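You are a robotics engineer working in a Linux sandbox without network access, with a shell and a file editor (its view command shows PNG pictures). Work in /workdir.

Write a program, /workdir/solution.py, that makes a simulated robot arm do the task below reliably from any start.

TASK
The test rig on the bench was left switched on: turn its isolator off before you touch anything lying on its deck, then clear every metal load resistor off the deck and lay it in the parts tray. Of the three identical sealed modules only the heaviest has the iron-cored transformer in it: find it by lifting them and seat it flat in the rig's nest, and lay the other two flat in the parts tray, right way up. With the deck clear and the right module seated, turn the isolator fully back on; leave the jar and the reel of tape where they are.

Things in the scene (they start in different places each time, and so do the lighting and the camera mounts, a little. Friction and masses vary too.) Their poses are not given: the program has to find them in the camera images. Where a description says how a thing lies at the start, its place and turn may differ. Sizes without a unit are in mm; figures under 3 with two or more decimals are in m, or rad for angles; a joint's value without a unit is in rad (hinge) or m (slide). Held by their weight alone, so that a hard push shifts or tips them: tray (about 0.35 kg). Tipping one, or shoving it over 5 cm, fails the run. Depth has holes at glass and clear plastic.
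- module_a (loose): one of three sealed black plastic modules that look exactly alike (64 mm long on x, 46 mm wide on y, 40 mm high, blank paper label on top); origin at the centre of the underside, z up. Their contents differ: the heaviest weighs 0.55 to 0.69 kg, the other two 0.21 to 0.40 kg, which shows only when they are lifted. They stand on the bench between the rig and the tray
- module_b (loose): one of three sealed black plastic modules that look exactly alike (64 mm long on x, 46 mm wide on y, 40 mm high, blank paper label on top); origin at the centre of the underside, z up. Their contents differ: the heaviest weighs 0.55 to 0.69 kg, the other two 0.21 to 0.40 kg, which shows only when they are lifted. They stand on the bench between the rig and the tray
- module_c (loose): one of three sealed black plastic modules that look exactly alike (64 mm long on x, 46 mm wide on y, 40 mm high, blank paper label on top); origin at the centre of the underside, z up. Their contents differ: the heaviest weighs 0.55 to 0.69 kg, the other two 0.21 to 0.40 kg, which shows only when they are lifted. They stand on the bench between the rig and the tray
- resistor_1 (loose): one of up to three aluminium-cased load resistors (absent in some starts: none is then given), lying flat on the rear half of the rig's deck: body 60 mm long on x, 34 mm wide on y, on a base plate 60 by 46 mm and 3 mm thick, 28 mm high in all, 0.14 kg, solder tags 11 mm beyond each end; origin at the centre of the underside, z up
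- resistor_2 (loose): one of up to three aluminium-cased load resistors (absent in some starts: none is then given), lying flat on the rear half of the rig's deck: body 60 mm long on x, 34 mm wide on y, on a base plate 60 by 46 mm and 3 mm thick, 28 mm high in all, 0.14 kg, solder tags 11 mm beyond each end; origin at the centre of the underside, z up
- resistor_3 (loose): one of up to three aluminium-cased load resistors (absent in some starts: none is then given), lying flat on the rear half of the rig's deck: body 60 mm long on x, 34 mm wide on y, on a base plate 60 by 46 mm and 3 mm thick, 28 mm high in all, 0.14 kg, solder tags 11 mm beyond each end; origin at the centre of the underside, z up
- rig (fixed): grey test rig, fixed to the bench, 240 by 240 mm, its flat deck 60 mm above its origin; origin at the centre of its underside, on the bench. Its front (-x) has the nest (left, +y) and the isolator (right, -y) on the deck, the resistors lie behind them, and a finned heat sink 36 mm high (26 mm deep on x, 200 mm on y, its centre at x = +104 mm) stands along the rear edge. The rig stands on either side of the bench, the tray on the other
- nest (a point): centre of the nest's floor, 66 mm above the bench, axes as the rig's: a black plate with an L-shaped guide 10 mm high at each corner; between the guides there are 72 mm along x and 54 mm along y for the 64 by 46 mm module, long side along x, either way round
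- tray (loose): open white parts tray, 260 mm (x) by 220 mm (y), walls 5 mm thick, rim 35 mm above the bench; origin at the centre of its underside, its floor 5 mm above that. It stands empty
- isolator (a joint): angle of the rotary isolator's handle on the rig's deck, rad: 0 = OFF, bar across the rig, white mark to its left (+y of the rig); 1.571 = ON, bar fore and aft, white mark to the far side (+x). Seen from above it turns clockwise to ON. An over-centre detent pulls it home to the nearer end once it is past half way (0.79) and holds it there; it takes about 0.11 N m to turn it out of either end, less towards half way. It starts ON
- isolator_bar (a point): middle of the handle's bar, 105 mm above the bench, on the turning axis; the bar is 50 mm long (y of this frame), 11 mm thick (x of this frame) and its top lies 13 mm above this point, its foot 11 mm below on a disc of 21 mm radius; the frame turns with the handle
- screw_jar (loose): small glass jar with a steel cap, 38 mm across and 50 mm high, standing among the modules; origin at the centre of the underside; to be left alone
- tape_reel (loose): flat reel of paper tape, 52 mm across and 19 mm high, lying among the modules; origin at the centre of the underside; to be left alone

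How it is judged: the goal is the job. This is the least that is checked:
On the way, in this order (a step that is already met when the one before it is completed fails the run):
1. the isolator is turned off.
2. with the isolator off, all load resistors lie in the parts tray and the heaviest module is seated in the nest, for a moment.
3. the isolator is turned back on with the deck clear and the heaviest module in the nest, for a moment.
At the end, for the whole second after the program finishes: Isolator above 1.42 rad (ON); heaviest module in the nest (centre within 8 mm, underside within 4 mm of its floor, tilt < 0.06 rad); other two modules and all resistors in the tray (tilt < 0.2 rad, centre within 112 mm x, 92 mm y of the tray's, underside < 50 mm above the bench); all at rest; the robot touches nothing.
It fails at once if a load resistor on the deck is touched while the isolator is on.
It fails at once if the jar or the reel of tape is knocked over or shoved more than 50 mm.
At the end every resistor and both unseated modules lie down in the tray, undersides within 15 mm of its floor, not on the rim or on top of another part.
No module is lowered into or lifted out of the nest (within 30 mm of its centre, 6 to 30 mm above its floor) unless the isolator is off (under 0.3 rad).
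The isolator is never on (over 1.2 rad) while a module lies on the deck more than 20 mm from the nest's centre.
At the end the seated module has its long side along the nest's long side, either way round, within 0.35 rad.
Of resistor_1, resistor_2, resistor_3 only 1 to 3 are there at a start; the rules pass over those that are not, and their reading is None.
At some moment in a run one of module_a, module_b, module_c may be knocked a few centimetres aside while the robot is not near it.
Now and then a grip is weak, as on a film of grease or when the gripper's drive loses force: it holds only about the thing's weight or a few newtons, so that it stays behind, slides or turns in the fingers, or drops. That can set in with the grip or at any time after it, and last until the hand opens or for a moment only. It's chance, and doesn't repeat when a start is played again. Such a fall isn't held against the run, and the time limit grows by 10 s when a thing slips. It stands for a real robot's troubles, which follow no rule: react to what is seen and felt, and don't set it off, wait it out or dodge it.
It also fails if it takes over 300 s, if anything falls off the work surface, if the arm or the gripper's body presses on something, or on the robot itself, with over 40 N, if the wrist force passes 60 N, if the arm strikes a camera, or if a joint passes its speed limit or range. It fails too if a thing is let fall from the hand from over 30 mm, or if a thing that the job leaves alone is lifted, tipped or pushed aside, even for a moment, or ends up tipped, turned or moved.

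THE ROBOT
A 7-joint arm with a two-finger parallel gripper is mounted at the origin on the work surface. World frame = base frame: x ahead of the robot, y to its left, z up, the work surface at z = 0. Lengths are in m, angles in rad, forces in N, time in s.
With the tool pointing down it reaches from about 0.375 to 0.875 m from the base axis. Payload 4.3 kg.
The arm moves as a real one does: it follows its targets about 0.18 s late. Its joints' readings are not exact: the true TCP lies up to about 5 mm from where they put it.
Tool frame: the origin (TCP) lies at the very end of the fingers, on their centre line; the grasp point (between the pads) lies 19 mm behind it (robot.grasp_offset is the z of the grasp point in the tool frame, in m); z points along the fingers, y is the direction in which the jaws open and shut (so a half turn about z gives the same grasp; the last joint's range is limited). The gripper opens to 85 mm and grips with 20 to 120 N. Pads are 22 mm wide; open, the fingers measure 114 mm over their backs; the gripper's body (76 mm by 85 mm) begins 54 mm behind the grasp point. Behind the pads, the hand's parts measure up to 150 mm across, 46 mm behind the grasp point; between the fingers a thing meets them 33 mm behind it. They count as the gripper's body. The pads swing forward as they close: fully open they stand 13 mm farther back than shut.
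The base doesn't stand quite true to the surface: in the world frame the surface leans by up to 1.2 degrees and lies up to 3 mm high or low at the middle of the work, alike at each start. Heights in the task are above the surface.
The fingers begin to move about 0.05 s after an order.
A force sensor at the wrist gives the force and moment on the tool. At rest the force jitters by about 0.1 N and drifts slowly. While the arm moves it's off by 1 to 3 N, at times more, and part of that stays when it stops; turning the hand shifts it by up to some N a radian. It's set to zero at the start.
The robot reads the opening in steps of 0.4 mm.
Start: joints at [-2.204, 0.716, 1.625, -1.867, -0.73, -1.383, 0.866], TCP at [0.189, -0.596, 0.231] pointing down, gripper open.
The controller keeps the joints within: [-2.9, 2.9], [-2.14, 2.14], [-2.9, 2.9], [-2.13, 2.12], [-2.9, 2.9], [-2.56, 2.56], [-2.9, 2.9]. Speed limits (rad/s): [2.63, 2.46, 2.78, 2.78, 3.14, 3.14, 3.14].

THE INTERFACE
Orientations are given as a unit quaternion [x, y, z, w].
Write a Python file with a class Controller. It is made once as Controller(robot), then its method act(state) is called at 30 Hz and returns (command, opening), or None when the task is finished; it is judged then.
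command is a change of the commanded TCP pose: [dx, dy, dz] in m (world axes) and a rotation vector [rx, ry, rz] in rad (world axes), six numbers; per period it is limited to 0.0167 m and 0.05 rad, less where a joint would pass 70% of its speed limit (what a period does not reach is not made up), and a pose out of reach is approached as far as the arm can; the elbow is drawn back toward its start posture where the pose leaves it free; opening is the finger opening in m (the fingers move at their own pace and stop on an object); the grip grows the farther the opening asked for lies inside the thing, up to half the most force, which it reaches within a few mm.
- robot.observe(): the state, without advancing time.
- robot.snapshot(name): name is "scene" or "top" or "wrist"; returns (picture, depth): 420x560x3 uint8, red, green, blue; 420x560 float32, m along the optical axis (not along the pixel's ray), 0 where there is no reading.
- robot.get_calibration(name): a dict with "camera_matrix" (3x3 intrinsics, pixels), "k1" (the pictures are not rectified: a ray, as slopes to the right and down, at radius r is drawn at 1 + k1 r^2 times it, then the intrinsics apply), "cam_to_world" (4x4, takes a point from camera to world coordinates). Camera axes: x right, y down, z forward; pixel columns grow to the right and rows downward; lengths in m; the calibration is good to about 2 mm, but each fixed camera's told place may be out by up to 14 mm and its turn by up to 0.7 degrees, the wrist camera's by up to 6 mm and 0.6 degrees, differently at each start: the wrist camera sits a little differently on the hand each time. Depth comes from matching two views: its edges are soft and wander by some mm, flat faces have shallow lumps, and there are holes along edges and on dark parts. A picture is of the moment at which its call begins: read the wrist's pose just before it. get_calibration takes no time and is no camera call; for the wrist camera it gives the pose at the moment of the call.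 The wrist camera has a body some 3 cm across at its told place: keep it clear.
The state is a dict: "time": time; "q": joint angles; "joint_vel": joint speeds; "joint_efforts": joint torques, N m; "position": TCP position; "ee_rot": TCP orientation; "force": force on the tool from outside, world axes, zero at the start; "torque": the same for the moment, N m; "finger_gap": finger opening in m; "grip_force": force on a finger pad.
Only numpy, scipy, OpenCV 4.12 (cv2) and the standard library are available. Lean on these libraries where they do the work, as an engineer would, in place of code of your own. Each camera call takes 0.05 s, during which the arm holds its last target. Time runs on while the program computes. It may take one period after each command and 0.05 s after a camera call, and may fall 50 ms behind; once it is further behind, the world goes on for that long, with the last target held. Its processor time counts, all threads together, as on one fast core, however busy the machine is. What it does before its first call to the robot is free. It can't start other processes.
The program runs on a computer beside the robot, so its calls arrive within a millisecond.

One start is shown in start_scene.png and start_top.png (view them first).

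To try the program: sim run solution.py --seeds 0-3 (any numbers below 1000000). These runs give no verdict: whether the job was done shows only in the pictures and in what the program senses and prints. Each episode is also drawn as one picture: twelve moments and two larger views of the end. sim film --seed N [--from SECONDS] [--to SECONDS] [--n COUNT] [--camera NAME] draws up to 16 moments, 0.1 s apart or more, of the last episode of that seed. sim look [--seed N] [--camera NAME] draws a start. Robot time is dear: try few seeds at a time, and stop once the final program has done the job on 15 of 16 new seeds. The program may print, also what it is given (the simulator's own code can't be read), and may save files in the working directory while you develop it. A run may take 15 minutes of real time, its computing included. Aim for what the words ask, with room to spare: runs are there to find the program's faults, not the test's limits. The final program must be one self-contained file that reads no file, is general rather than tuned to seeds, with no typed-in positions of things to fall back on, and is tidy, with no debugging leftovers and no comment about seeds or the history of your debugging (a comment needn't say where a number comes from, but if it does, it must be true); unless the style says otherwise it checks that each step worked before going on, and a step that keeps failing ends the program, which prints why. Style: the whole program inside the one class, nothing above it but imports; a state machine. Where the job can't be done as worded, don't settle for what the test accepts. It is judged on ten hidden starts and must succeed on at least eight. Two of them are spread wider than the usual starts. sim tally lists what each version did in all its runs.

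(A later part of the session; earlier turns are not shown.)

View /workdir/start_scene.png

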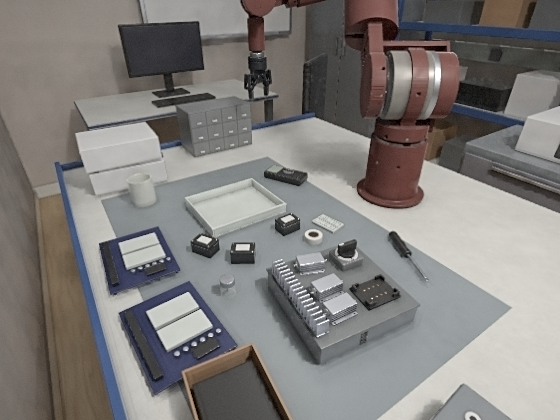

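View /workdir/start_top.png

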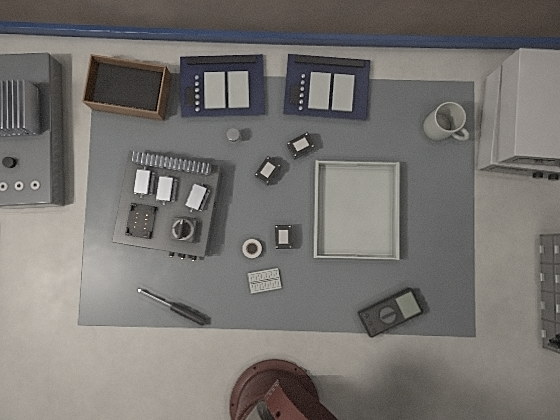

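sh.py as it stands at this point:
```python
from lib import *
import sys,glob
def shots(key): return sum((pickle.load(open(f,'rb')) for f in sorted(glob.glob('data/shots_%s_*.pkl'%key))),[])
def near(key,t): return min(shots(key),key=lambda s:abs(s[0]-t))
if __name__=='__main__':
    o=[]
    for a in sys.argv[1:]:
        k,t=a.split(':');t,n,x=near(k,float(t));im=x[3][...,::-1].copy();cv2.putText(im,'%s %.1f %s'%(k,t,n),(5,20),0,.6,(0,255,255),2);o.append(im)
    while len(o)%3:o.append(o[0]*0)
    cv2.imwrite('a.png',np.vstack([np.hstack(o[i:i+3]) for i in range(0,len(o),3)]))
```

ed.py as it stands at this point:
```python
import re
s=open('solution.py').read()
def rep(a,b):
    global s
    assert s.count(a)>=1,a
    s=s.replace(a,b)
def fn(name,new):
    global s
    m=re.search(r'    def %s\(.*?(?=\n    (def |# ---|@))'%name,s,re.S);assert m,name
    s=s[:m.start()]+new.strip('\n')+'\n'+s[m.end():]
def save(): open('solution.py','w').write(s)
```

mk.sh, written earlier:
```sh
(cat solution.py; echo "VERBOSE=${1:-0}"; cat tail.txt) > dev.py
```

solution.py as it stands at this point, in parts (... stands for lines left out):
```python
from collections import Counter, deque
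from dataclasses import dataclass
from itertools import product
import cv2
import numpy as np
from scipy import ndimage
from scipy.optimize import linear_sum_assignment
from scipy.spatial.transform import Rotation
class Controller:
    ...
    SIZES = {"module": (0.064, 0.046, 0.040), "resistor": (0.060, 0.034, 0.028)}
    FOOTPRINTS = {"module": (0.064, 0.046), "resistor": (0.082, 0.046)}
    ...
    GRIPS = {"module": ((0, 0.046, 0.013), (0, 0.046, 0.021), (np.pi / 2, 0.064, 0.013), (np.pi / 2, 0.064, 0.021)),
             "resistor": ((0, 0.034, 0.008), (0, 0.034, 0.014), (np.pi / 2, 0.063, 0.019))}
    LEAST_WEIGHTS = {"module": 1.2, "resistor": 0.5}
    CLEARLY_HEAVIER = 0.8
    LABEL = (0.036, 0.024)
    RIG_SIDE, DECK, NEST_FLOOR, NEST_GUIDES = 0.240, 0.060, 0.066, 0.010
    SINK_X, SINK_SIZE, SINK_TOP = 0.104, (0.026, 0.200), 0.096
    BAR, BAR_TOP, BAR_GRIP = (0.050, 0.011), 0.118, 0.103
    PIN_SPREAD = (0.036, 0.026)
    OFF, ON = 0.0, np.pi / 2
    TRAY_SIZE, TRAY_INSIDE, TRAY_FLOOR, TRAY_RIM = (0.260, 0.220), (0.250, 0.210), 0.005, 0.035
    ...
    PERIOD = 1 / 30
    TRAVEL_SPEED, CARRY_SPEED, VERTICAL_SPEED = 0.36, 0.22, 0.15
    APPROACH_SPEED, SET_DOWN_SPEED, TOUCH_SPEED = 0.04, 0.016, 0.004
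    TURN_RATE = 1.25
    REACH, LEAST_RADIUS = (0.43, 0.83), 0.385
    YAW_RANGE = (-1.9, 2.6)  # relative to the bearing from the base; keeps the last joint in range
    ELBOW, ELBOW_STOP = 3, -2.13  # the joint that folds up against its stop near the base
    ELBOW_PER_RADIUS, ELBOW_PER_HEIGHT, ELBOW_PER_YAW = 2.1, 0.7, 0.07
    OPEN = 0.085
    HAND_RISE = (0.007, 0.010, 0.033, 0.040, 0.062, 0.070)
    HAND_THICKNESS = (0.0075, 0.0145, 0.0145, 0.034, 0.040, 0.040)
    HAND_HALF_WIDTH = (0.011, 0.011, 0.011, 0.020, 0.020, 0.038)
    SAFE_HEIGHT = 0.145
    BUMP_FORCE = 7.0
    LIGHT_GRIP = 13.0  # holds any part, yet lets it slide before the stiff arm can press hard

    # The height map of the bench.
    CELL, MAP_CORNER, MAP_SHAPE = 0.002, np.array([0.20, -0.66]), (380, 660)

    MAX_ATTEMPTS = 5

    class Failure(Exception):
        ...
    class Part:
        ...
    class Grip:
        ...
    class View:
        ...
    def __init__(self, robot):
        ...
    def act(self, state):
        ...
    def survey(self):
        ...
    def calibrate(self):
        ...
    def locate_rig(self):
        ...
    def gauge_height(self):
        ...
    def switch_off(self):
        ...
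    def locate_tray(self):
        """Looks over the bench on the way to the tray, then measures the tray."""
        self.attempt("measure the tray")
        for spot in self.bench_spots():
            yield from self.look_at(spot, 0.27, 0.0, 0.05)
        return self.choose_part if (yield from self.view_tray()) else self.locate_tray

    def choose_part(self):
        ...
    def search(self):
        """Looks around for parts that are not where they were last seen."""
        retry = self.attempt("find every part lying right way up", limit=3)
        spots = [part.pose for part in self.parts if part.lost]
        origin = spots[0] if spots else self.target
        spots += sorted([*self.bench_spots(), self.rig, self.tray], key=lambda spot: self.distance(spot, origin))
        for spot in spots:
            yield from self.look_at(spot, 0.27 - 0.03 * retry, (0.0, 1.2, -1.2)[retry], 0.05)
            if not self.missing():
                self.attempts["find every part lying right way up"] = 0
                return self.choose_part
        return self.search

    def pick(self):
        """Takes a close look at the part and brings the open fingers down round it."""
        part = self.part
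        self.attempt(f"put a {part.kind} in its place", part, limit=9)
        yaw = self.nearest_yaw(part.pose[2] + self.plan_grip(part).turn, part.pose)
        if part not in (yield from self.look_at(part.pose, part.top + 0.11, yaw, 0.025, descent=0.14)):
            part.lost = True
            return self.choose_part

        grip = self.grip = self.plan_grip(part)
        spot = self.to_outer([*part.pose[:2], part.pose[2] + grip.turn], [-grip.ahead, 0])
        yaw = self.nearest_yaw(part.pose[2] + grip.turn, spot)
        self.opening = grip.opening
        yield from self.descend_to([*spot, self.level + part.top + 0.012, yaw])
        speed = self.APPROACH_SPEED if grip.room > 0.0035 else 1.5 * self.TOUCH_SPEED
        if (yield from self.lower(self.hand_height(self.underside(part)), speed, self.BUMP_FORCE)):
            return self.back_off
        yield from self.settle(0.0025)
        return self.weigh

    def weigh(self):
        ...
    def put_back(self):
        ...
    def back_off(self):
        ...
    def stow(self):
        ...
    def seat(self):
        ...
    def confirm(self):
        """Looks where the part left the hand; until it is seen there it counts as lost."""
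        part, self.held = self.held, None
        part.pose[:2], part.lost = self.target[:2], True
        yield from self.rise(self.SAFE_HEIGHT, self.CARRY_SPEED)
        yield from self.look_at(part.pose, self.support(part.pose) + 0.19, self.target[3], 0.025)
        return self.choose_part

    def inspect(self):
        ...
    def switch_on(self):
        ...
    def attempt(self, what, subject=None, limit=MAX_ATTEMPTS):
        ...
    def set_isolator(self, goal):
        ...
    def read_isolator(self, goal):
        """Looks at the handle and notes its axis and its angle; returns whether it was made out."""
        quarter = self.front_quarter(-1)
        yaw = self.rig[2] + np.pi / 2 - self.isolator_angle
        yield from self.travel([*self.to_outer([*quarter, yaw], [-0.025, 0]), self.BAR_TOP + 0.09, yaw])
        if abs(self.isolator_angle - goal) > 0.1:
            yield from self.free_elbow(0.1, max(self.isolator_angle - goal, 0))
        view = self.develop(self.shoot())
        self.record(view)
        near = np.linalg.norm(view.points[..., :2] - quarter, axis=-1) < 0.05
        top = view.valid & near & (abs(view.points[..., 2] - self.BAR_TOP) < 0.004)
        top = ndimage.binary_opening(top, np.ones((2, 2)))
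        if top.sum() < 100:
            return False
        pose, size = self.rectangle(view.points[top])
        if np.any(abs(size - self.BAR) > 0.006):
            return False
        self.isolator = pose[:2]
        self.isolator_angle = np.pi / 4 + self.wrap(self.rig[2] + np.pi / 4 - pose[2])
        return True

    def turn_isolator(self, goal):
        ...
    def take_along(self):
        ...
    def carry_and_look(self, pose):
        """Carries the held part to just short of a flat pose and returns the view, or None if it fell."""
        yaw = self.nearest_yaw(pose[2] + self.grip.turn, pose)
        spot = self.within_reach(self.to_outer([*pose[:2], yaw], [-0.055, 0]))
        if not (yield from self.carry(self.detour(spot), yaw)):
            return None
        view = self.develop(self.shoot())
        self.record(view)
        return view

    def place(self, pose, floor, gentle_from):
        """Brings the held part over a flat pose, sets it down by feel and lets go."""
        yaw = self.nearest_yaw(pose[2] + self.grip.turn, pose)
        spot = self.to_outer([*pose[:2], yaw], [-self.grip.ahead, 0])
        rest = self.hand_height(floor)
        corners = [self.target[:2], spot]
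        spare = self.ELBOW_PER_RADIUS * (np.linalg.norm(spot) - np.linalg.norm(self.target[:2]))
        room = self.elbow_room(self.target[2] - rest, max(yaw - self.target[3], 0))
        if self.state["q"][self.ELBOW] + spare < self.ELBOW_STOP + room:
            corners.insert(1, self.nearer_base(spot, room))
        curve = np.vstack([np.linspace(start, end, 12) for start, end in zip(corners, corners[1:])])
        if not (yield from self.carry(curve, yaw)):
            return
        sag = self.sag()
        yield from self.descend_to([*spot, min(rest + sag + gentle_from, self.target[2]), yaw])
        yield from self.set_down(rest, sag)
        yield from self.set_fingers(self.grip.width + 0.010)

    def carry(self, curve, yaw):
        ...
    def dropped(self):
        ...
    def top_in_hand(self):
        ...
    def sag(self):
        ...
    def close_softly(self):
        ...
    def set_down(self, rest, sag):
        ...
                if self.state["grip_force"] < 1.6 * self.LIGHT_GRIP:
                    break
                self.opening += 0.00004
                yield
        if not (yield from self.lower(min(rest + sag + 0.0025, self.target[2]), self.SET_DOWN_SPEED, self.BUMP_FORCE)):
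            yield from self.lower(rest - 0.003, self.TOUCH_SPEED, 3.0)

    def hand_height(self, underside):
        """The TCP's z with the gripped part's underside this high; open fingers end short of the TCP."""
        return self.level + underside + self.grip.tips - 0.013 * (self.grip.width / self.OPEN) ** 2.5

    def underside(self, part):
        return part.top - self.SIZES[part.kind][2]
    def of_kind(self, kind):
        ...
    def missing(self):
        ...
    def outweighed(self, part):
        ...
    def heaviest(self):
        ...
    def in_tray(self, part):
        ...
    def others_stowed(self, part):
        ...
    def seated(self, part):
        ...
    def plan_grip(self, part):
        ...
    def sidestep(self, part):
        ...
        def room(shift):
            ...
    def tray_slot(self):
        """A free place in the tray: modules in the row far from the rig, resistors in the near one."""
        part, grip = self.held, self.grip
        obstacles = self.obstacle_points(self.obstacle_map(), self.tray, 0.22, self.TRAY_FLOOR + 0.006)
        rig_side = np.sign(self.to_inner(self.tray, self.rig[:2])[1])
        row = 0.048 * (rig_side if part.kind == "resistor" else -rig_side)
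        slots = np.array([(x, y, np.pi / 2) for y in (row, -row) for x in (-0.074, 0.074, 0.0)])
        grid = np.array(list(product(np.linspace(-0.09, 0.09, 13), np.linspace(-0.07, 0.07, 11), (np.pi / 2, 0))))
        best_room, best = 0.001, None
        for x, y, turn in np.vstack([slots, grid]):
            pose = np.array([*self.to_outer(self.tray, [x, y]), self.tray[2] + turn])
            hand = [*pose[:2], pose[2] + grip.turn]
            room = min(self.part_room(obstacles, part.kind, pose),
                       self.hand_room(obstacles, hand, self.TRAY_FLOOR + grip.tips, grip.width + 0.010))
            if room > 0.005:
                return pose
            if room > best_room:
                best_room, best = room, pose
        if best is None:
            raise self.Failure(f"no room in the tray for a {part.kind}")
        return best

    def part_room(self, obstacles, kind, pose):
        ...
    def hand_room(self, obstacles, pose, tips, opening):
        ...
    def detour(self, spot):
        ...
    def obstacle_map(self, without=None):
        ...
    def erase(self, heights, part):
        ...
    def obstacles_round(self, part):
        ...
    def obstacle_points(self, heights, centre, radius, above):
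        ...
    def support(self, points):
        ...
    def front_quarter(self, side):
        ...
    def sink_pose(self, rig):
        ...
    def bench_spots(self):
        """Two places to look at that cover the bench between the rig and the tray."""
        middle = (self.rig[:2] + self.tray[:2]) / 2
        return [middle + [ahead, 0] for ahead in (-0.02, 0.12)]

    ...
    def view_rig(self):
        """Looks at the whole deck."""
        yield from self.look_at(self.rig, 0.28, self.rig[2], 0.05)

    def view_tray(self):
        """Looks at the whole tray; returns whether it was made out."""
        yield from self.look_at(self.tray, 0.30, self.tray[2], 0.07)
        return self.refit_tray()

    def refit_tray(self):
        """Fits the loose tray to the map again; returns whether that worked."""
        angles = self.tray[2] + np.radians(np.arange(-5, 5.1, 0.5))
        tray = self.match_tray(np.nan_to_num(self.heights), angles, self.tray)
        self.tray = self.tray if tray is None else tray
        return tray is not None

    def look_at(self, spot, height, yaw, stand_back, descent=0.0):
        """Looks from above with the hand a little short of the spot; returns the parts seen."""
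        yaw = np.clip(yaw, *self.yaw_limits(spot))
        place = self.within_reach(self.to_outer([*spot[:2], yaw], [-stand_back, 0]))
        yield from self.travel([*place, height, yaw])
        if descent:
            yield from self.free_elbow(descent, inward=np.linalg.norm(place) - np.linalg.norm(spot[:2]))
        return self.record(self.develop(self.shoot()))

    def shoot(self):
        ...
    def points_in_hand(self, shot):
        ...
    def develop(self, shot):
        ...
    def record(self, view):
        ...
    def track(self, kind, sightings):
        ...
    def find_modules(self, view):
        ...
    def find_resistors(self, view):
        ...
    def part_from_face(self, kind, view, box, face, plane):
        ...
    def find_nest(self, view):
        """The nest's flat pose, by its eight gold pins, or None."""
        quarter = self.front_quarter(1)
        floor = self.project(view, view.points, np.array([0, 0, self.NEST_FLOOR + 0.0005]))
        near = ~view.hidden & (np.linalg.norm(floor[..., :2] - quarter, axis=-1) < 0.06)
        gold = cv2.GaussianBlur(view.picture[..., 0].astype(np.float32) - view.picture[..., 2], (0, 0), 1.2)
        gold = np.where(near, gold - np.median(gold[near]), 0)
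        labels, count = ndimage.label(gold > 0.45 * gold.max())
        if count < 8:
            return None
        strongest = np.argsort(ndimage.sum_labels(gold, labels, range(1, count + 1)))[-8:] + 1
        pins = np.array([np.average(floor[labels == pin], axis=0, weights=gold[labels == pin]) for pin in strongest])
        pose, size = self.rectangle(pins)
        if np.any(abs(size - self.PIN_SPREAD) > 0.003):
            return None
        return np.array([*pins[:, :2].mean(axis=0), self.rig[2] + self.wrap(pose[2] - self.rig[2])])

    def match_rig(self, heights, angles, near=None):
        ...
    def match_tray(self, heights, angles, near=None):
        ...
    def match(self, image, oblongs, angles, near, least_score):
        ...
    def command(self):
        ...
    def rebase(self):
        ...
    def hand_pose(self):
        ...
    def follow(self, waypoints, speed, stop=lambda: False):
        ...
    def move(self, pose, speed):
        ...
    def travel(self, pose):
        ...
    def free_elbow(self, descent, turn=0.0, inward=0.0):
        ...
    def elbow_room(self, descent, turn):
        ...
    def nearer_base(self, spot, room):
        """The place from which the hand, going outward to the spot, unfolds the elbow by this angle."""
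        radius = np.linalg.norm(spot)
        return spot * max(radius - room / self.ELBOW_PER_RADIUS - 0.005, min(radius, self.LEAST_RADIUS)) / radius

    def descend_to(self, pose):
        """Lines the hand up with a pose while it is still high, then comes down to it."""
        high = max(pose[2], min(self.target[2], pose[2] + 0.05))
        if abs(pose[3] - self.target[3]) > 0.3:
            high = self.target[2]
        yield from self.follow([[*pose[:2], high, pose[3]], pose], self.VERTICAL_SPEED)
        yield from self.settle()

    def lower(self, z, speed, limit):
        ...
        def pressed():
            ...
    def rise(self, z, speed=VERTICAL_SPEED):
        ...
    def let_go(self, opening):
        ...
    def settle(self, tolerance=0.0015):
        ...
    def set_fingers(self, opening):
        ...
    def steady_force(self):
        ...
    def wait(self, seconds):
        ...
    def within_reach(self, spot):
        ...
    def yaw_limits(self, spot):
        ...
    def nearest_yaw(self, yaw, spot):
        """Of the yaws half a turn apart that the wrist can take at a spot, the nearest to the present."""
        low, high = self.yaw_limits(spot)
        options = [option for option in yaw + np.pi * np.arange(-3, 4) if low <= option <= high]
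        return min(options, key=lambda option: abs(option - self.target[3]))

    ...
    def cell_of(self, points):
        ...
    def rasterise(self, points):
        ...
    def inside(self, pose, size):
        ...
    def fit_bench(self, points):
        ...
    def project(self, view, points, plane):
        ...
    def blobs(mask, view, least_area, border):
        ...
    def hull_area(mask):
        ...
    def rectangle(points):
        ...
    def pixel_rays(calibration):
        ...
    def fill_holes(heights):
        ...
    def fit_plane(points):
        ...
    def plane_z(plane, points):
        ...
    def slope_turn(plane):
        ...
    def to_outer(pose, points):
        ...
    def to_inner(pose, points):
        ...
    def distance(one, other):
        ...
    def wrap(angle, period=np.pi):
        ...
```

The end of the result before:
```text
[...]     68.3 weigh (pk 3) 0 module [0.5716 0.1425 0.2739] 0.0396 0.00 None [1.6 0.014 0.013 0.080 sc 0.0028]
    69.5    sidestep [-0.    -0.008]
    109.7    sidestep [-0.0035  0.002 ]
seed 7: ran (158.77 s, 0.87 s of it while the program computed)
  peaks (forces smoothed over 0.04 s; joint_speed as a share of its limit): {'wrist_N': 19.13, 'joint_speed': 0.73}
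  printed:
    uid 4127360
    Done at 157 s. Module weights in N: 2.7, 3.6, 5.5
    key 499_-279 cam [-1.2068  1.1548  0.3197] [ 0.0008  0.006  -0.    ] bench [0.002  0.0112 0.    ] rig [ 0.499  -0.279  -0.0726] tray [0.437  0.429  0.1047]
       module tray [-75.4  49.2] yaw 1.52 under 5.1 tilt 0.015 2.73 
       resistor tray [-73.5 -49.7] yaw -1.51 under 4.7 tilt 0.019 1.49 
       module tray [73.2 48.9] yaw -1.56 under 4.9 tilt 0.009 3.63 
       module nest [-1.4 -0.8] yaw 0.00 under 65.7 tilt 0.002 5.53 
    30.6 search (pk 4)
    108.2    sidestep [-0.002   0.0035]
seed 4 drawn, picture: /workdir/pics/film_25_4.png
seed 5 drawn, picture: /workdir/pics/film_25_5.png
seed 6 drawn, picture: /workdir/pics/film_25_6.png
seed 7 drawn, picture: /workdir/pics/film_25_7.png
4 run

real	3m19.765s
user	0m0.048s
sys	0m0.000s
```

```bash
cd /workdir; sed -n '/^8[0-9]\./,/^115/p' data/log_504_298.txt | head -40; head -16 data/log_499_-279.txt; python3 sh.py 499_-279:25 499_-279:26.5 499_-279:29.5 472_-303:106.2 524_307:93 524_307:115
python3 - <<'E'
from ed import *
rep("for y in (row, -row) for x in","for y in (row, 0.88 * row, -row) for x in")
rep("""            hand = [*pose[:2], pose[2] + grip.turn]
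""","""            hand = self.hand_over(pose)
""")
rep("""        yaw = self.nearest_yaw(pose[2] + self.grip.turn, pose)
        spot = self.to_outer([*pose[:2], yaw], [-self.grip.ahead, 0])
        rest""","""        *spot, yaw = self.hand_over(pose)
        rest""")
rep("""        spot = self.to_outer([*part.pose[:2], part.pose[2] + grip.turn], [-grip.ahead, 0])
        yaw = self.nearest_yaw(part.pose[2] + grip.turn, spot)
""","""        spot = self.to_outer([*part.pose[:2], part.pose[2] + grip.turn], [-grip.ahead, 0])
        yaw = self.nearest_yaw(part.pose[2] + grip.turn, spot)
""")
rep("""    def hand_height(""","""    def hand_over(self, pose):
        \"\"\"The hand's flat pose that puts the gripped part at this one.\"\"\"
        yaw = self.nearest_yaw(pose[2] + self.grip.turn, pose)
        return np.array([*self.to_outer([*pose[:2], yaw], [-self.grip.ahead, 0]), yaw])

    def hand_height(""")
rep("        return spot * max(radius - room","        return np.asarray(spot) * max(radius - room")
save()
E
```

View /workdir/a.png

```text
81.1    touch 2.4 mm above goal v=0.004 grip 18 
81.4 confirm (pk 17)
83.5 pick (pk 3)
88.9 weigh (pk 3) 2 resistor [ 0.5407  0.2268 -0.08  ] 0.0876 0.01 None [0.0 0.000 0.008 0.050 sc 0.0080]
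90.1    hand 0.2 0.0 grip 13 
91.5    hand 0.4 0.0 grip 61 
91.5 stow (pk 12) 2 resistor [ 0.5407  0.2268 -0.08  ] 0.0876 0.01 1.51 
96.6    hand 0.5 0.0 grip 61 
100.3    touch 3.1 mm above goal v=0.004 grip 18 
100.6 confirm (pk 14)
102.8 pick (pk 2)
108.5 weigh (pk 3) 1 resistor [0.5524 0.364  0.0185] 0.0876 0.00 None [0.0 0.000 0.008 0.050 sc 0.0080]
109.7    hand 0.1 0.0 grip 13 
109.7    sidestep [-0.0035  0.002 ]
111.0    hand 0.3 0.0 grip 20 
111.0    hand 0.2 0.0 grip 20 
111.0 put_back (pk 5) 1 resistor [0.5524 0.364  0.0185] 0.0876 0.00 None 
113.1    touch 3.1 mm above goal v=0.004 grip 20 
113.1 back_off (pk 3)
114.0 pick (pk 3)
117.8 weigh (pk 3) 1 resistor [0.549  0.3668 0.0049] 0.0876 0.01 None [0.0 0.000 0.008 0.050 sc 0.0080]
119.0    hand 0.2 0.0 grip 14 
120.3    hand 0.5 0.0 grip 62 
120.3 stow (pk 13) 1 resistor [0.549  0.3668 0.0049] 0.0876 0.01 1.51 
126.6    hand 0.4 0.0 grip 62 
129.5    slow settle 2.3 [ 0.5251 -0.2632  0.0213  1.5272] [-2.1012  0.4534 -1.3715 -0.1208] [-0.92  0.74  0.74 -1.97 -0.74 -0.75 -1.25]
131.9    touch 2.6 mm above goal v=0.004 grip 18 
132.2 confirm (pk 10)
134.4 pick (pk 4)
140.8 weigh (pk 5) 3 module [ 0.54   -0.0495  0.2364] 0.0394 0.00 6.12 [0.0 0.000 0.013 0.062 sc 0.0080]
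142.0    hand 0.0 0.0 grip 13 
143.3    hand 0.3 0.0 grip 64 
143.3 seat (pk 18) 3 module [ 0.54   -0.0495  0.2364] 0.0394 0.00 5.75 
148.1    hand 0.3 0.0 grip 65 
150.7    slow settle 2.2 [ 0.4539  0.3545  0.0893 -0.0324] [ 0.7112  0.0297  0.3548 -0.979 ] [ 0.16  0.6   0.79 -1.97 -0.55 -0.81  1.3 ]
153.1    touch 3.4 mm above goal v=0.004 grip 17 
153.3 confirm (pk 11)
155.5 inspect (pk 3)
162.2 switch_on (pk 4)
166.1    iso True 0.05308925080337479 [0.4459 0.2415]
0.0 survey (pk 0)
0.0 calibrate (pk 0)
5.9 locate_rig (pk 3)
8.8 gauge_height (pk 3)
12.2    iso True 1.5484945497733822 [ 0.4362 -0.3347]
17.4    touch 10.7 mm above goal v=0.004 grip 6 
23.2 switch_off (pk 20)
24.3    iso True 0.006573813413778606 [ 0.4361 -0.3343]
24.3 locate_tray (pk 3)
30.6 search (pk 4)
36.2 pick (pk 3)
42.7 weigh (pk 4) 2 module [0.5342 0.0272 0.3658] 0.0396 0.01 None [0.0 0.000 0.013 0.062 sc 0.0080]
43.9    hand 0.4 0.0 grip 12 
45.2    hand 0.7 0.0 grip 64 
45.2    hand 0.7 0.0 grip 64 
45.2 put_back (pk 11) 2 module [0.5342 0.0272 0.3658] 0.0396 0.01 3.9
```

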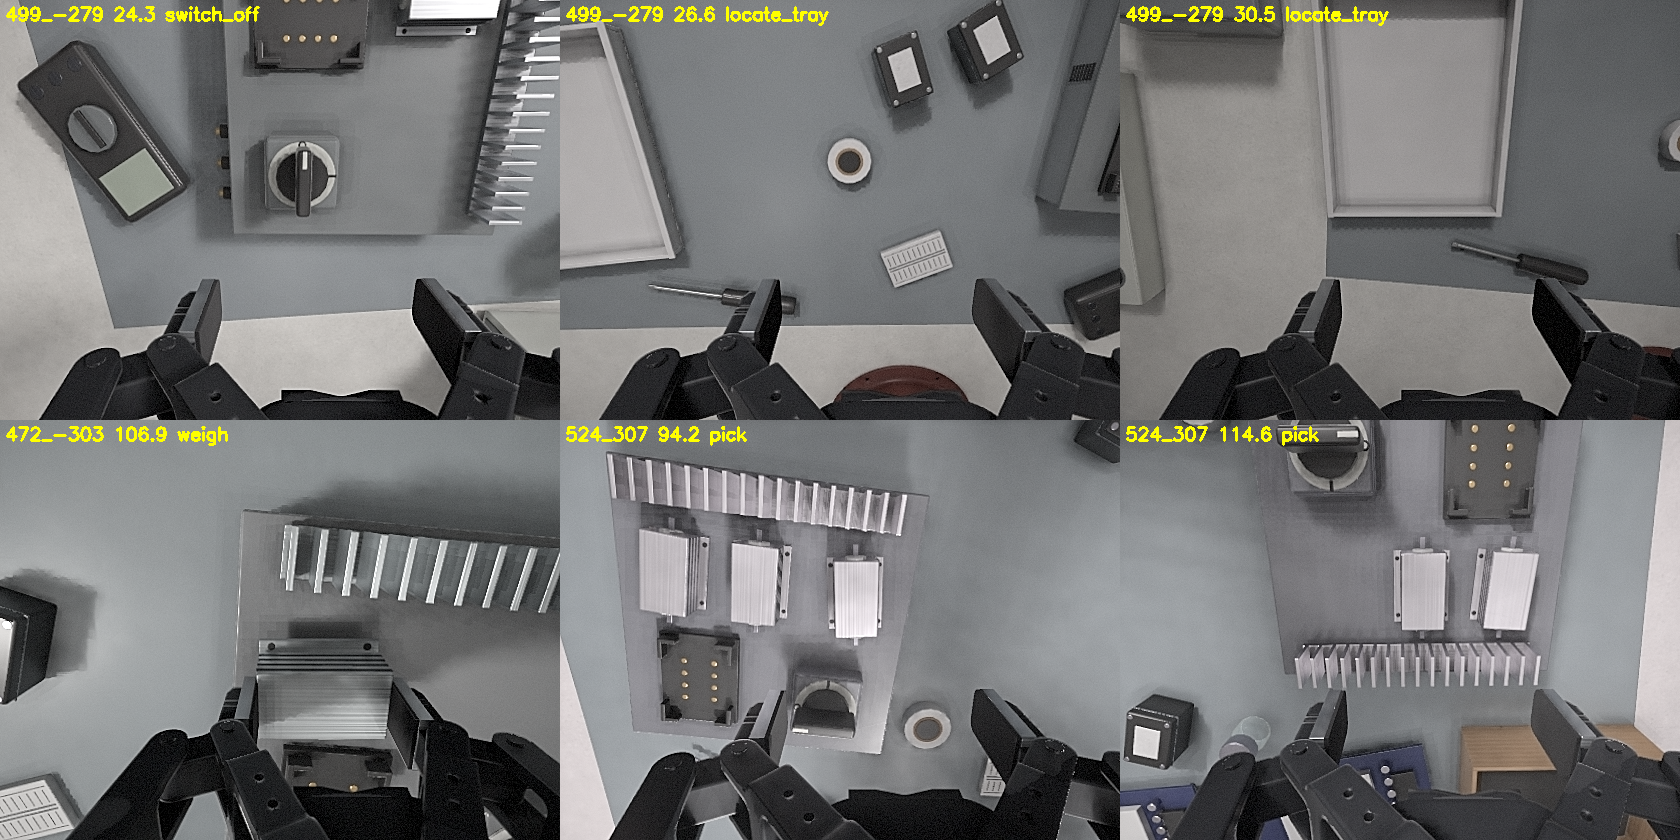

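```bash
cd /workdir; python3 - <<'E'
from ed import *
rep("self.look_at(spot, 0.27, 0.0, 0.05)","self.look_at(spot, 0.27, 0.0)")
rep("(0.0, 1.2, -1.2)[retry], 0.05)","(0.0, 1.2, -1.2)[retry])")
rep("yaw, 0.025, descent=0.14","yaw, descent=0.14")
rep("self.target[3], 0.025)","self.target[3])")
rep("self.rig[2], 0.05)","self.rig[2])")
rep("self.tray[2], 0.07)","self.tray[2])")
rep("def look_at(self, spot, height, yaw, stand_back, descent=0.0)","def look_at(self, spot, height, yaw, descent=0.0)")
rep("[-stand_back, 0]","[-self.STAND_BACK, 0]")
rep("[*quarter, yaw], [-0.025, 0]","[*quarter, yaw], [-self.STAND_BACK, 0]")
rep("    SAFE_HEIGHT = 0.145\n","    SAFE_HEIGHT = 0.145\n    STAND_BACK = 0.022  # keeps what is looked at clear of the fingers in the picture\n")
rep("for ahead in (-0.02, 0.12)","for ahead in (0.0, 0.14)")
save()
E
cat > inj.txt <<'E'


_D=Controller
class Controller(_D):
    n=0; until=0; plan=None
    def carry_and_look(s,pose):
        s.n+=1
        if s.plan is None: s.rng=np.random.default_rng(s.uid); s.plan=0
        if s.plan<3 and s.n%2==0:
            s.plan+=1; s.p0=s.target[:2].copy(); s.d=s.rng.uniform(.02,.9)*s.distance(pose,s.target)
        return (yield from super().carry_and_look(pose))
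    d=None
    def act(s,st):
        out=super().act(st)
        if s.d is not None and s.held and s.distance(st['position'],s.p0)>s.d:
            s.d=None; s.until=st['time']+.2; s.say('INJ drop',s.held.kind,st['position']); print('drop',round(st['time'],1),s.held.kind,st['position'])
        if out and st['time']<s.until: return out[0],s.grip.width+.003
        return out
E
rm data/run_* data/shots_*; sh mk.sh 0; cat dev.py inj.txt > inj.py; time sim run inj.py --seeds 8-11
```

```text
seed 8: ran (117.06 s, 0.69 s of it while the program computed)
  peaks (forces smoothed over 0.04 s; joint_speed as a share of its limit): {'wrist_N': 19.78, 'joint_speed': 0.71}
  printed:
    uid 4512515
    drop 81.1 module [ 0.5994 -0.2979  0.0742]
    A module slipped from the fingers.
    Stopped at 116 s: could not find every part lying right way up in 3 tries
    key 495_328 cam [0.7312 2.3762 1.5236] [0.0033 0.0015 0.    ] bench [0.0046 0.0194 0.    ] rig [0.495 0.329 0.084] tray [ 0.507  -0.305  -0.0436]
       module tray [-75.2 -45.6] yaw 1.56 under 4.5 tilt 0.005 2.43 
       resistor tray [ -5.  705.3] yaw 0.08 under 59.4 tilt 0.001 None 
       resistor tray [ -6.1 598.7] yaw 1.28 under 59.4 tilt 0.011 None 
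       module tray [-27.8 218.1] yaw 0.44 under -0.7 tilt 0.008 6.04 
       module tray [  73.9 -102.9] yaw -1.52 under -0.7 tilt 0.008 3.64 LOST
    77.5    sidestep [0.002  0.0035]
    81.1 INJ drop module [ 0.5994 -0.2979  0.0742]
    83.3 search (pk 5)
seed 9: ran (219.92 s, 1.04 s of it while the program computed)
  peaks (forces smoothed over 0.04 s; joint_speed as a share of its limit): {'wrist_N': 25.23, 'joint_speed': 0.73}
  printed:
    uid 4365175
    drop 112.3 module [0.5528 0.366  0.0729]
    A module slipped from the fingers.
    drop 144.6 resistor [0.6026 0.1008 0.0734]
    A resistor slipped from the fingers.
    A resistor does not hang firm and free in the fingers: taking it anew.
    drop 185.8 module [ 0.4636 -0.0257  0.078 ]
    A module slipped from the fingers.
    Stopped at 218 s: could not find every part lying right way up in 3 tries
    key 521_-277 cam [ 0.3059 -2.8233  1.2215] [ 0.001  -0.0064  0.    ] bench [0.0028 0.0115 0.    ] rig [ 0.521  -0.277   0.0891] tray [0.481  0.349  0.1396]
       module tray [88.6 72.4] yaw -1.45 under 4.9 tilt 0.013 3.84 
       resistor tray [-73.9 -49.9] yaw 1.49 under 4.6 tilt 0.006 1.61 
       resistor tray [ 72.8 -48.9] yaw 1.56 under 4.3 tilt 0.007 1.55 
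       module tray [-130.4 -498.8] yaw 1.16 under -0.4 tilt 0.011 5.9 LOST
       module tray [-74.1  49.4] yaw -1.55 under 4.6 tilt 0.007 2.45 
    51.8 search (pk 3)
    65.8    sidestep [-0.008  0.   ]
    75.4 search (pk 4)
    107.2    sidestep [0.004 0.   ]
    112.3 INJ drop module [0.5528 0.366  0.0729]
    140.5    sidestep [0.004 0.   ]
    144.6 INJ drop resistor [0.6026 0.1008 0.0734]
    152.5    sidestep [0.004 0.   ]
    185.8 INJ drop module [ 0.4636 -0.0257  0.078 ]
    188.0 search (pk 3)
seed 10: ran (174.32 s, 0.71 s of it while the program computed)
  peaks (forces smoothed over 0.04 s; joint_speed as a share of its limit): {'wrist_N': 18.76, 'joint_speed': 0.73}
  printed:
    uid 4586055
    drop 93.5 module [ 0.448  -0.3391  0.0796]
    A module slipped from the fingers.
    drop 127.0 module [0.5917 0.072  0.0872]
    A module slipped from the fingers.
    Done at 173 s. Module weights in N: 2.4, 3.5, 6.4
    key 527_291 cam [ 2.489   2.6274 -0.6311] [-0.0076 -0.0002 -0.    ] bench [0.0051 0.0198 0.    ] rig [ 0.527   0.291  -0.1005] tray [ 0.501  -0.371   0.1047]
       module tray [ 73.7 -47.4] yaw 1.55 under 4.6 tilt 0.001 2.41 
       resistor tray [72.8 45.1] yaw 1.55 under 4.3 tilt 0.005 1.58 
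       module tray [-74.7   2.5] yaw -1.57 under 4.5 tilt 0.011 3.5 
       module nest [ 1.  -0.3] yaw -0.03 under 65.2 tilt 0.006 6.38 
    42.7    sidestep [-0.    -0.004]
    54.8    sidestep [0.002  0.0035]
    90.2    sidestep [-0.    -0.004]
    93.5 INJ drop module [ 0.448  -0.3391  0.0796]
    123.9    sidestep [0.002  0.0035]
    127.0 INJ drop module [0.5917 0.072  0.0872]
    140.4 weigh (pk 3) 3 module [0.605  0.0995 0.4174] 0.0395 0.01 6.24 [0.0 0.014 0.013 0.054 sc 0.0011]
    141.6    sidestep [-0.002  -0.0035]
seed 11: ran (126.29 s, 1.39 s of it while the program computed)
  peaks (forces smoothed over 0.04 s; joint_speed as a share of its limit): {'wrist_N': 18.53, 'joint_speed': 0.71}
  printed:
    uid 4237765
    drop 91.8 module [ 0.4487 -0.232   0.0807]
    A module slipped from the fingers.
    Stopped at 125 s: could not find every part lying right way up in 3 tries
    key 485_307 cam [ 4.0093 -0.9401 -1.1803] [0.0064 0.0014 0.    ] bench [0.0045 0.0191 0.    ] rig [ 0.485   0.307  -0.1389] tray [ 0.485  -0.367  -0.1134]
       module tray [-36.9 474.8] yaw 0.49 under -0.7 tilt 0.012 5.72 
       resistor tray [-33.5 734. ] yaw -0.11 under 59.5 tilt 0.004 None 
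       resistor tray [-35.2 598.1] yaw 0.09 under 59.2 tilt 0.010 None 
       resistor tray [-40.5 669.8] yaw -0.04 under 59.3 tilt 0.009 None 
       module tray [-73.  -46.1] yaw 1.55 under 4.7 tilt 0.004 2.51 
       module tray [23.  -2.8] yaw 1.36 under -0.5 tilt 0.010 3.47 LOST
    42.6    sidestep [0.004 0.   ]
    54.1    sidestep [0.0035 0.002 ]
    91.8 INJ drop module [ 0.4487 -0.232   0.0807]
    94.3 search (pk 2)
seed 8 drawn, picture: /workdir/pics/film_29_8.png
seed 9 drawn, picture: /workdir/pics/film_29_9.png
seed 10 drawn, picture: /workdir/pics/film_29_10.png
seed 11 drawn, picture: /workdir/pics/film_29_11.png
4 run

real	3m32.365s
user	0m0.018s
sys	0m0.014s
```

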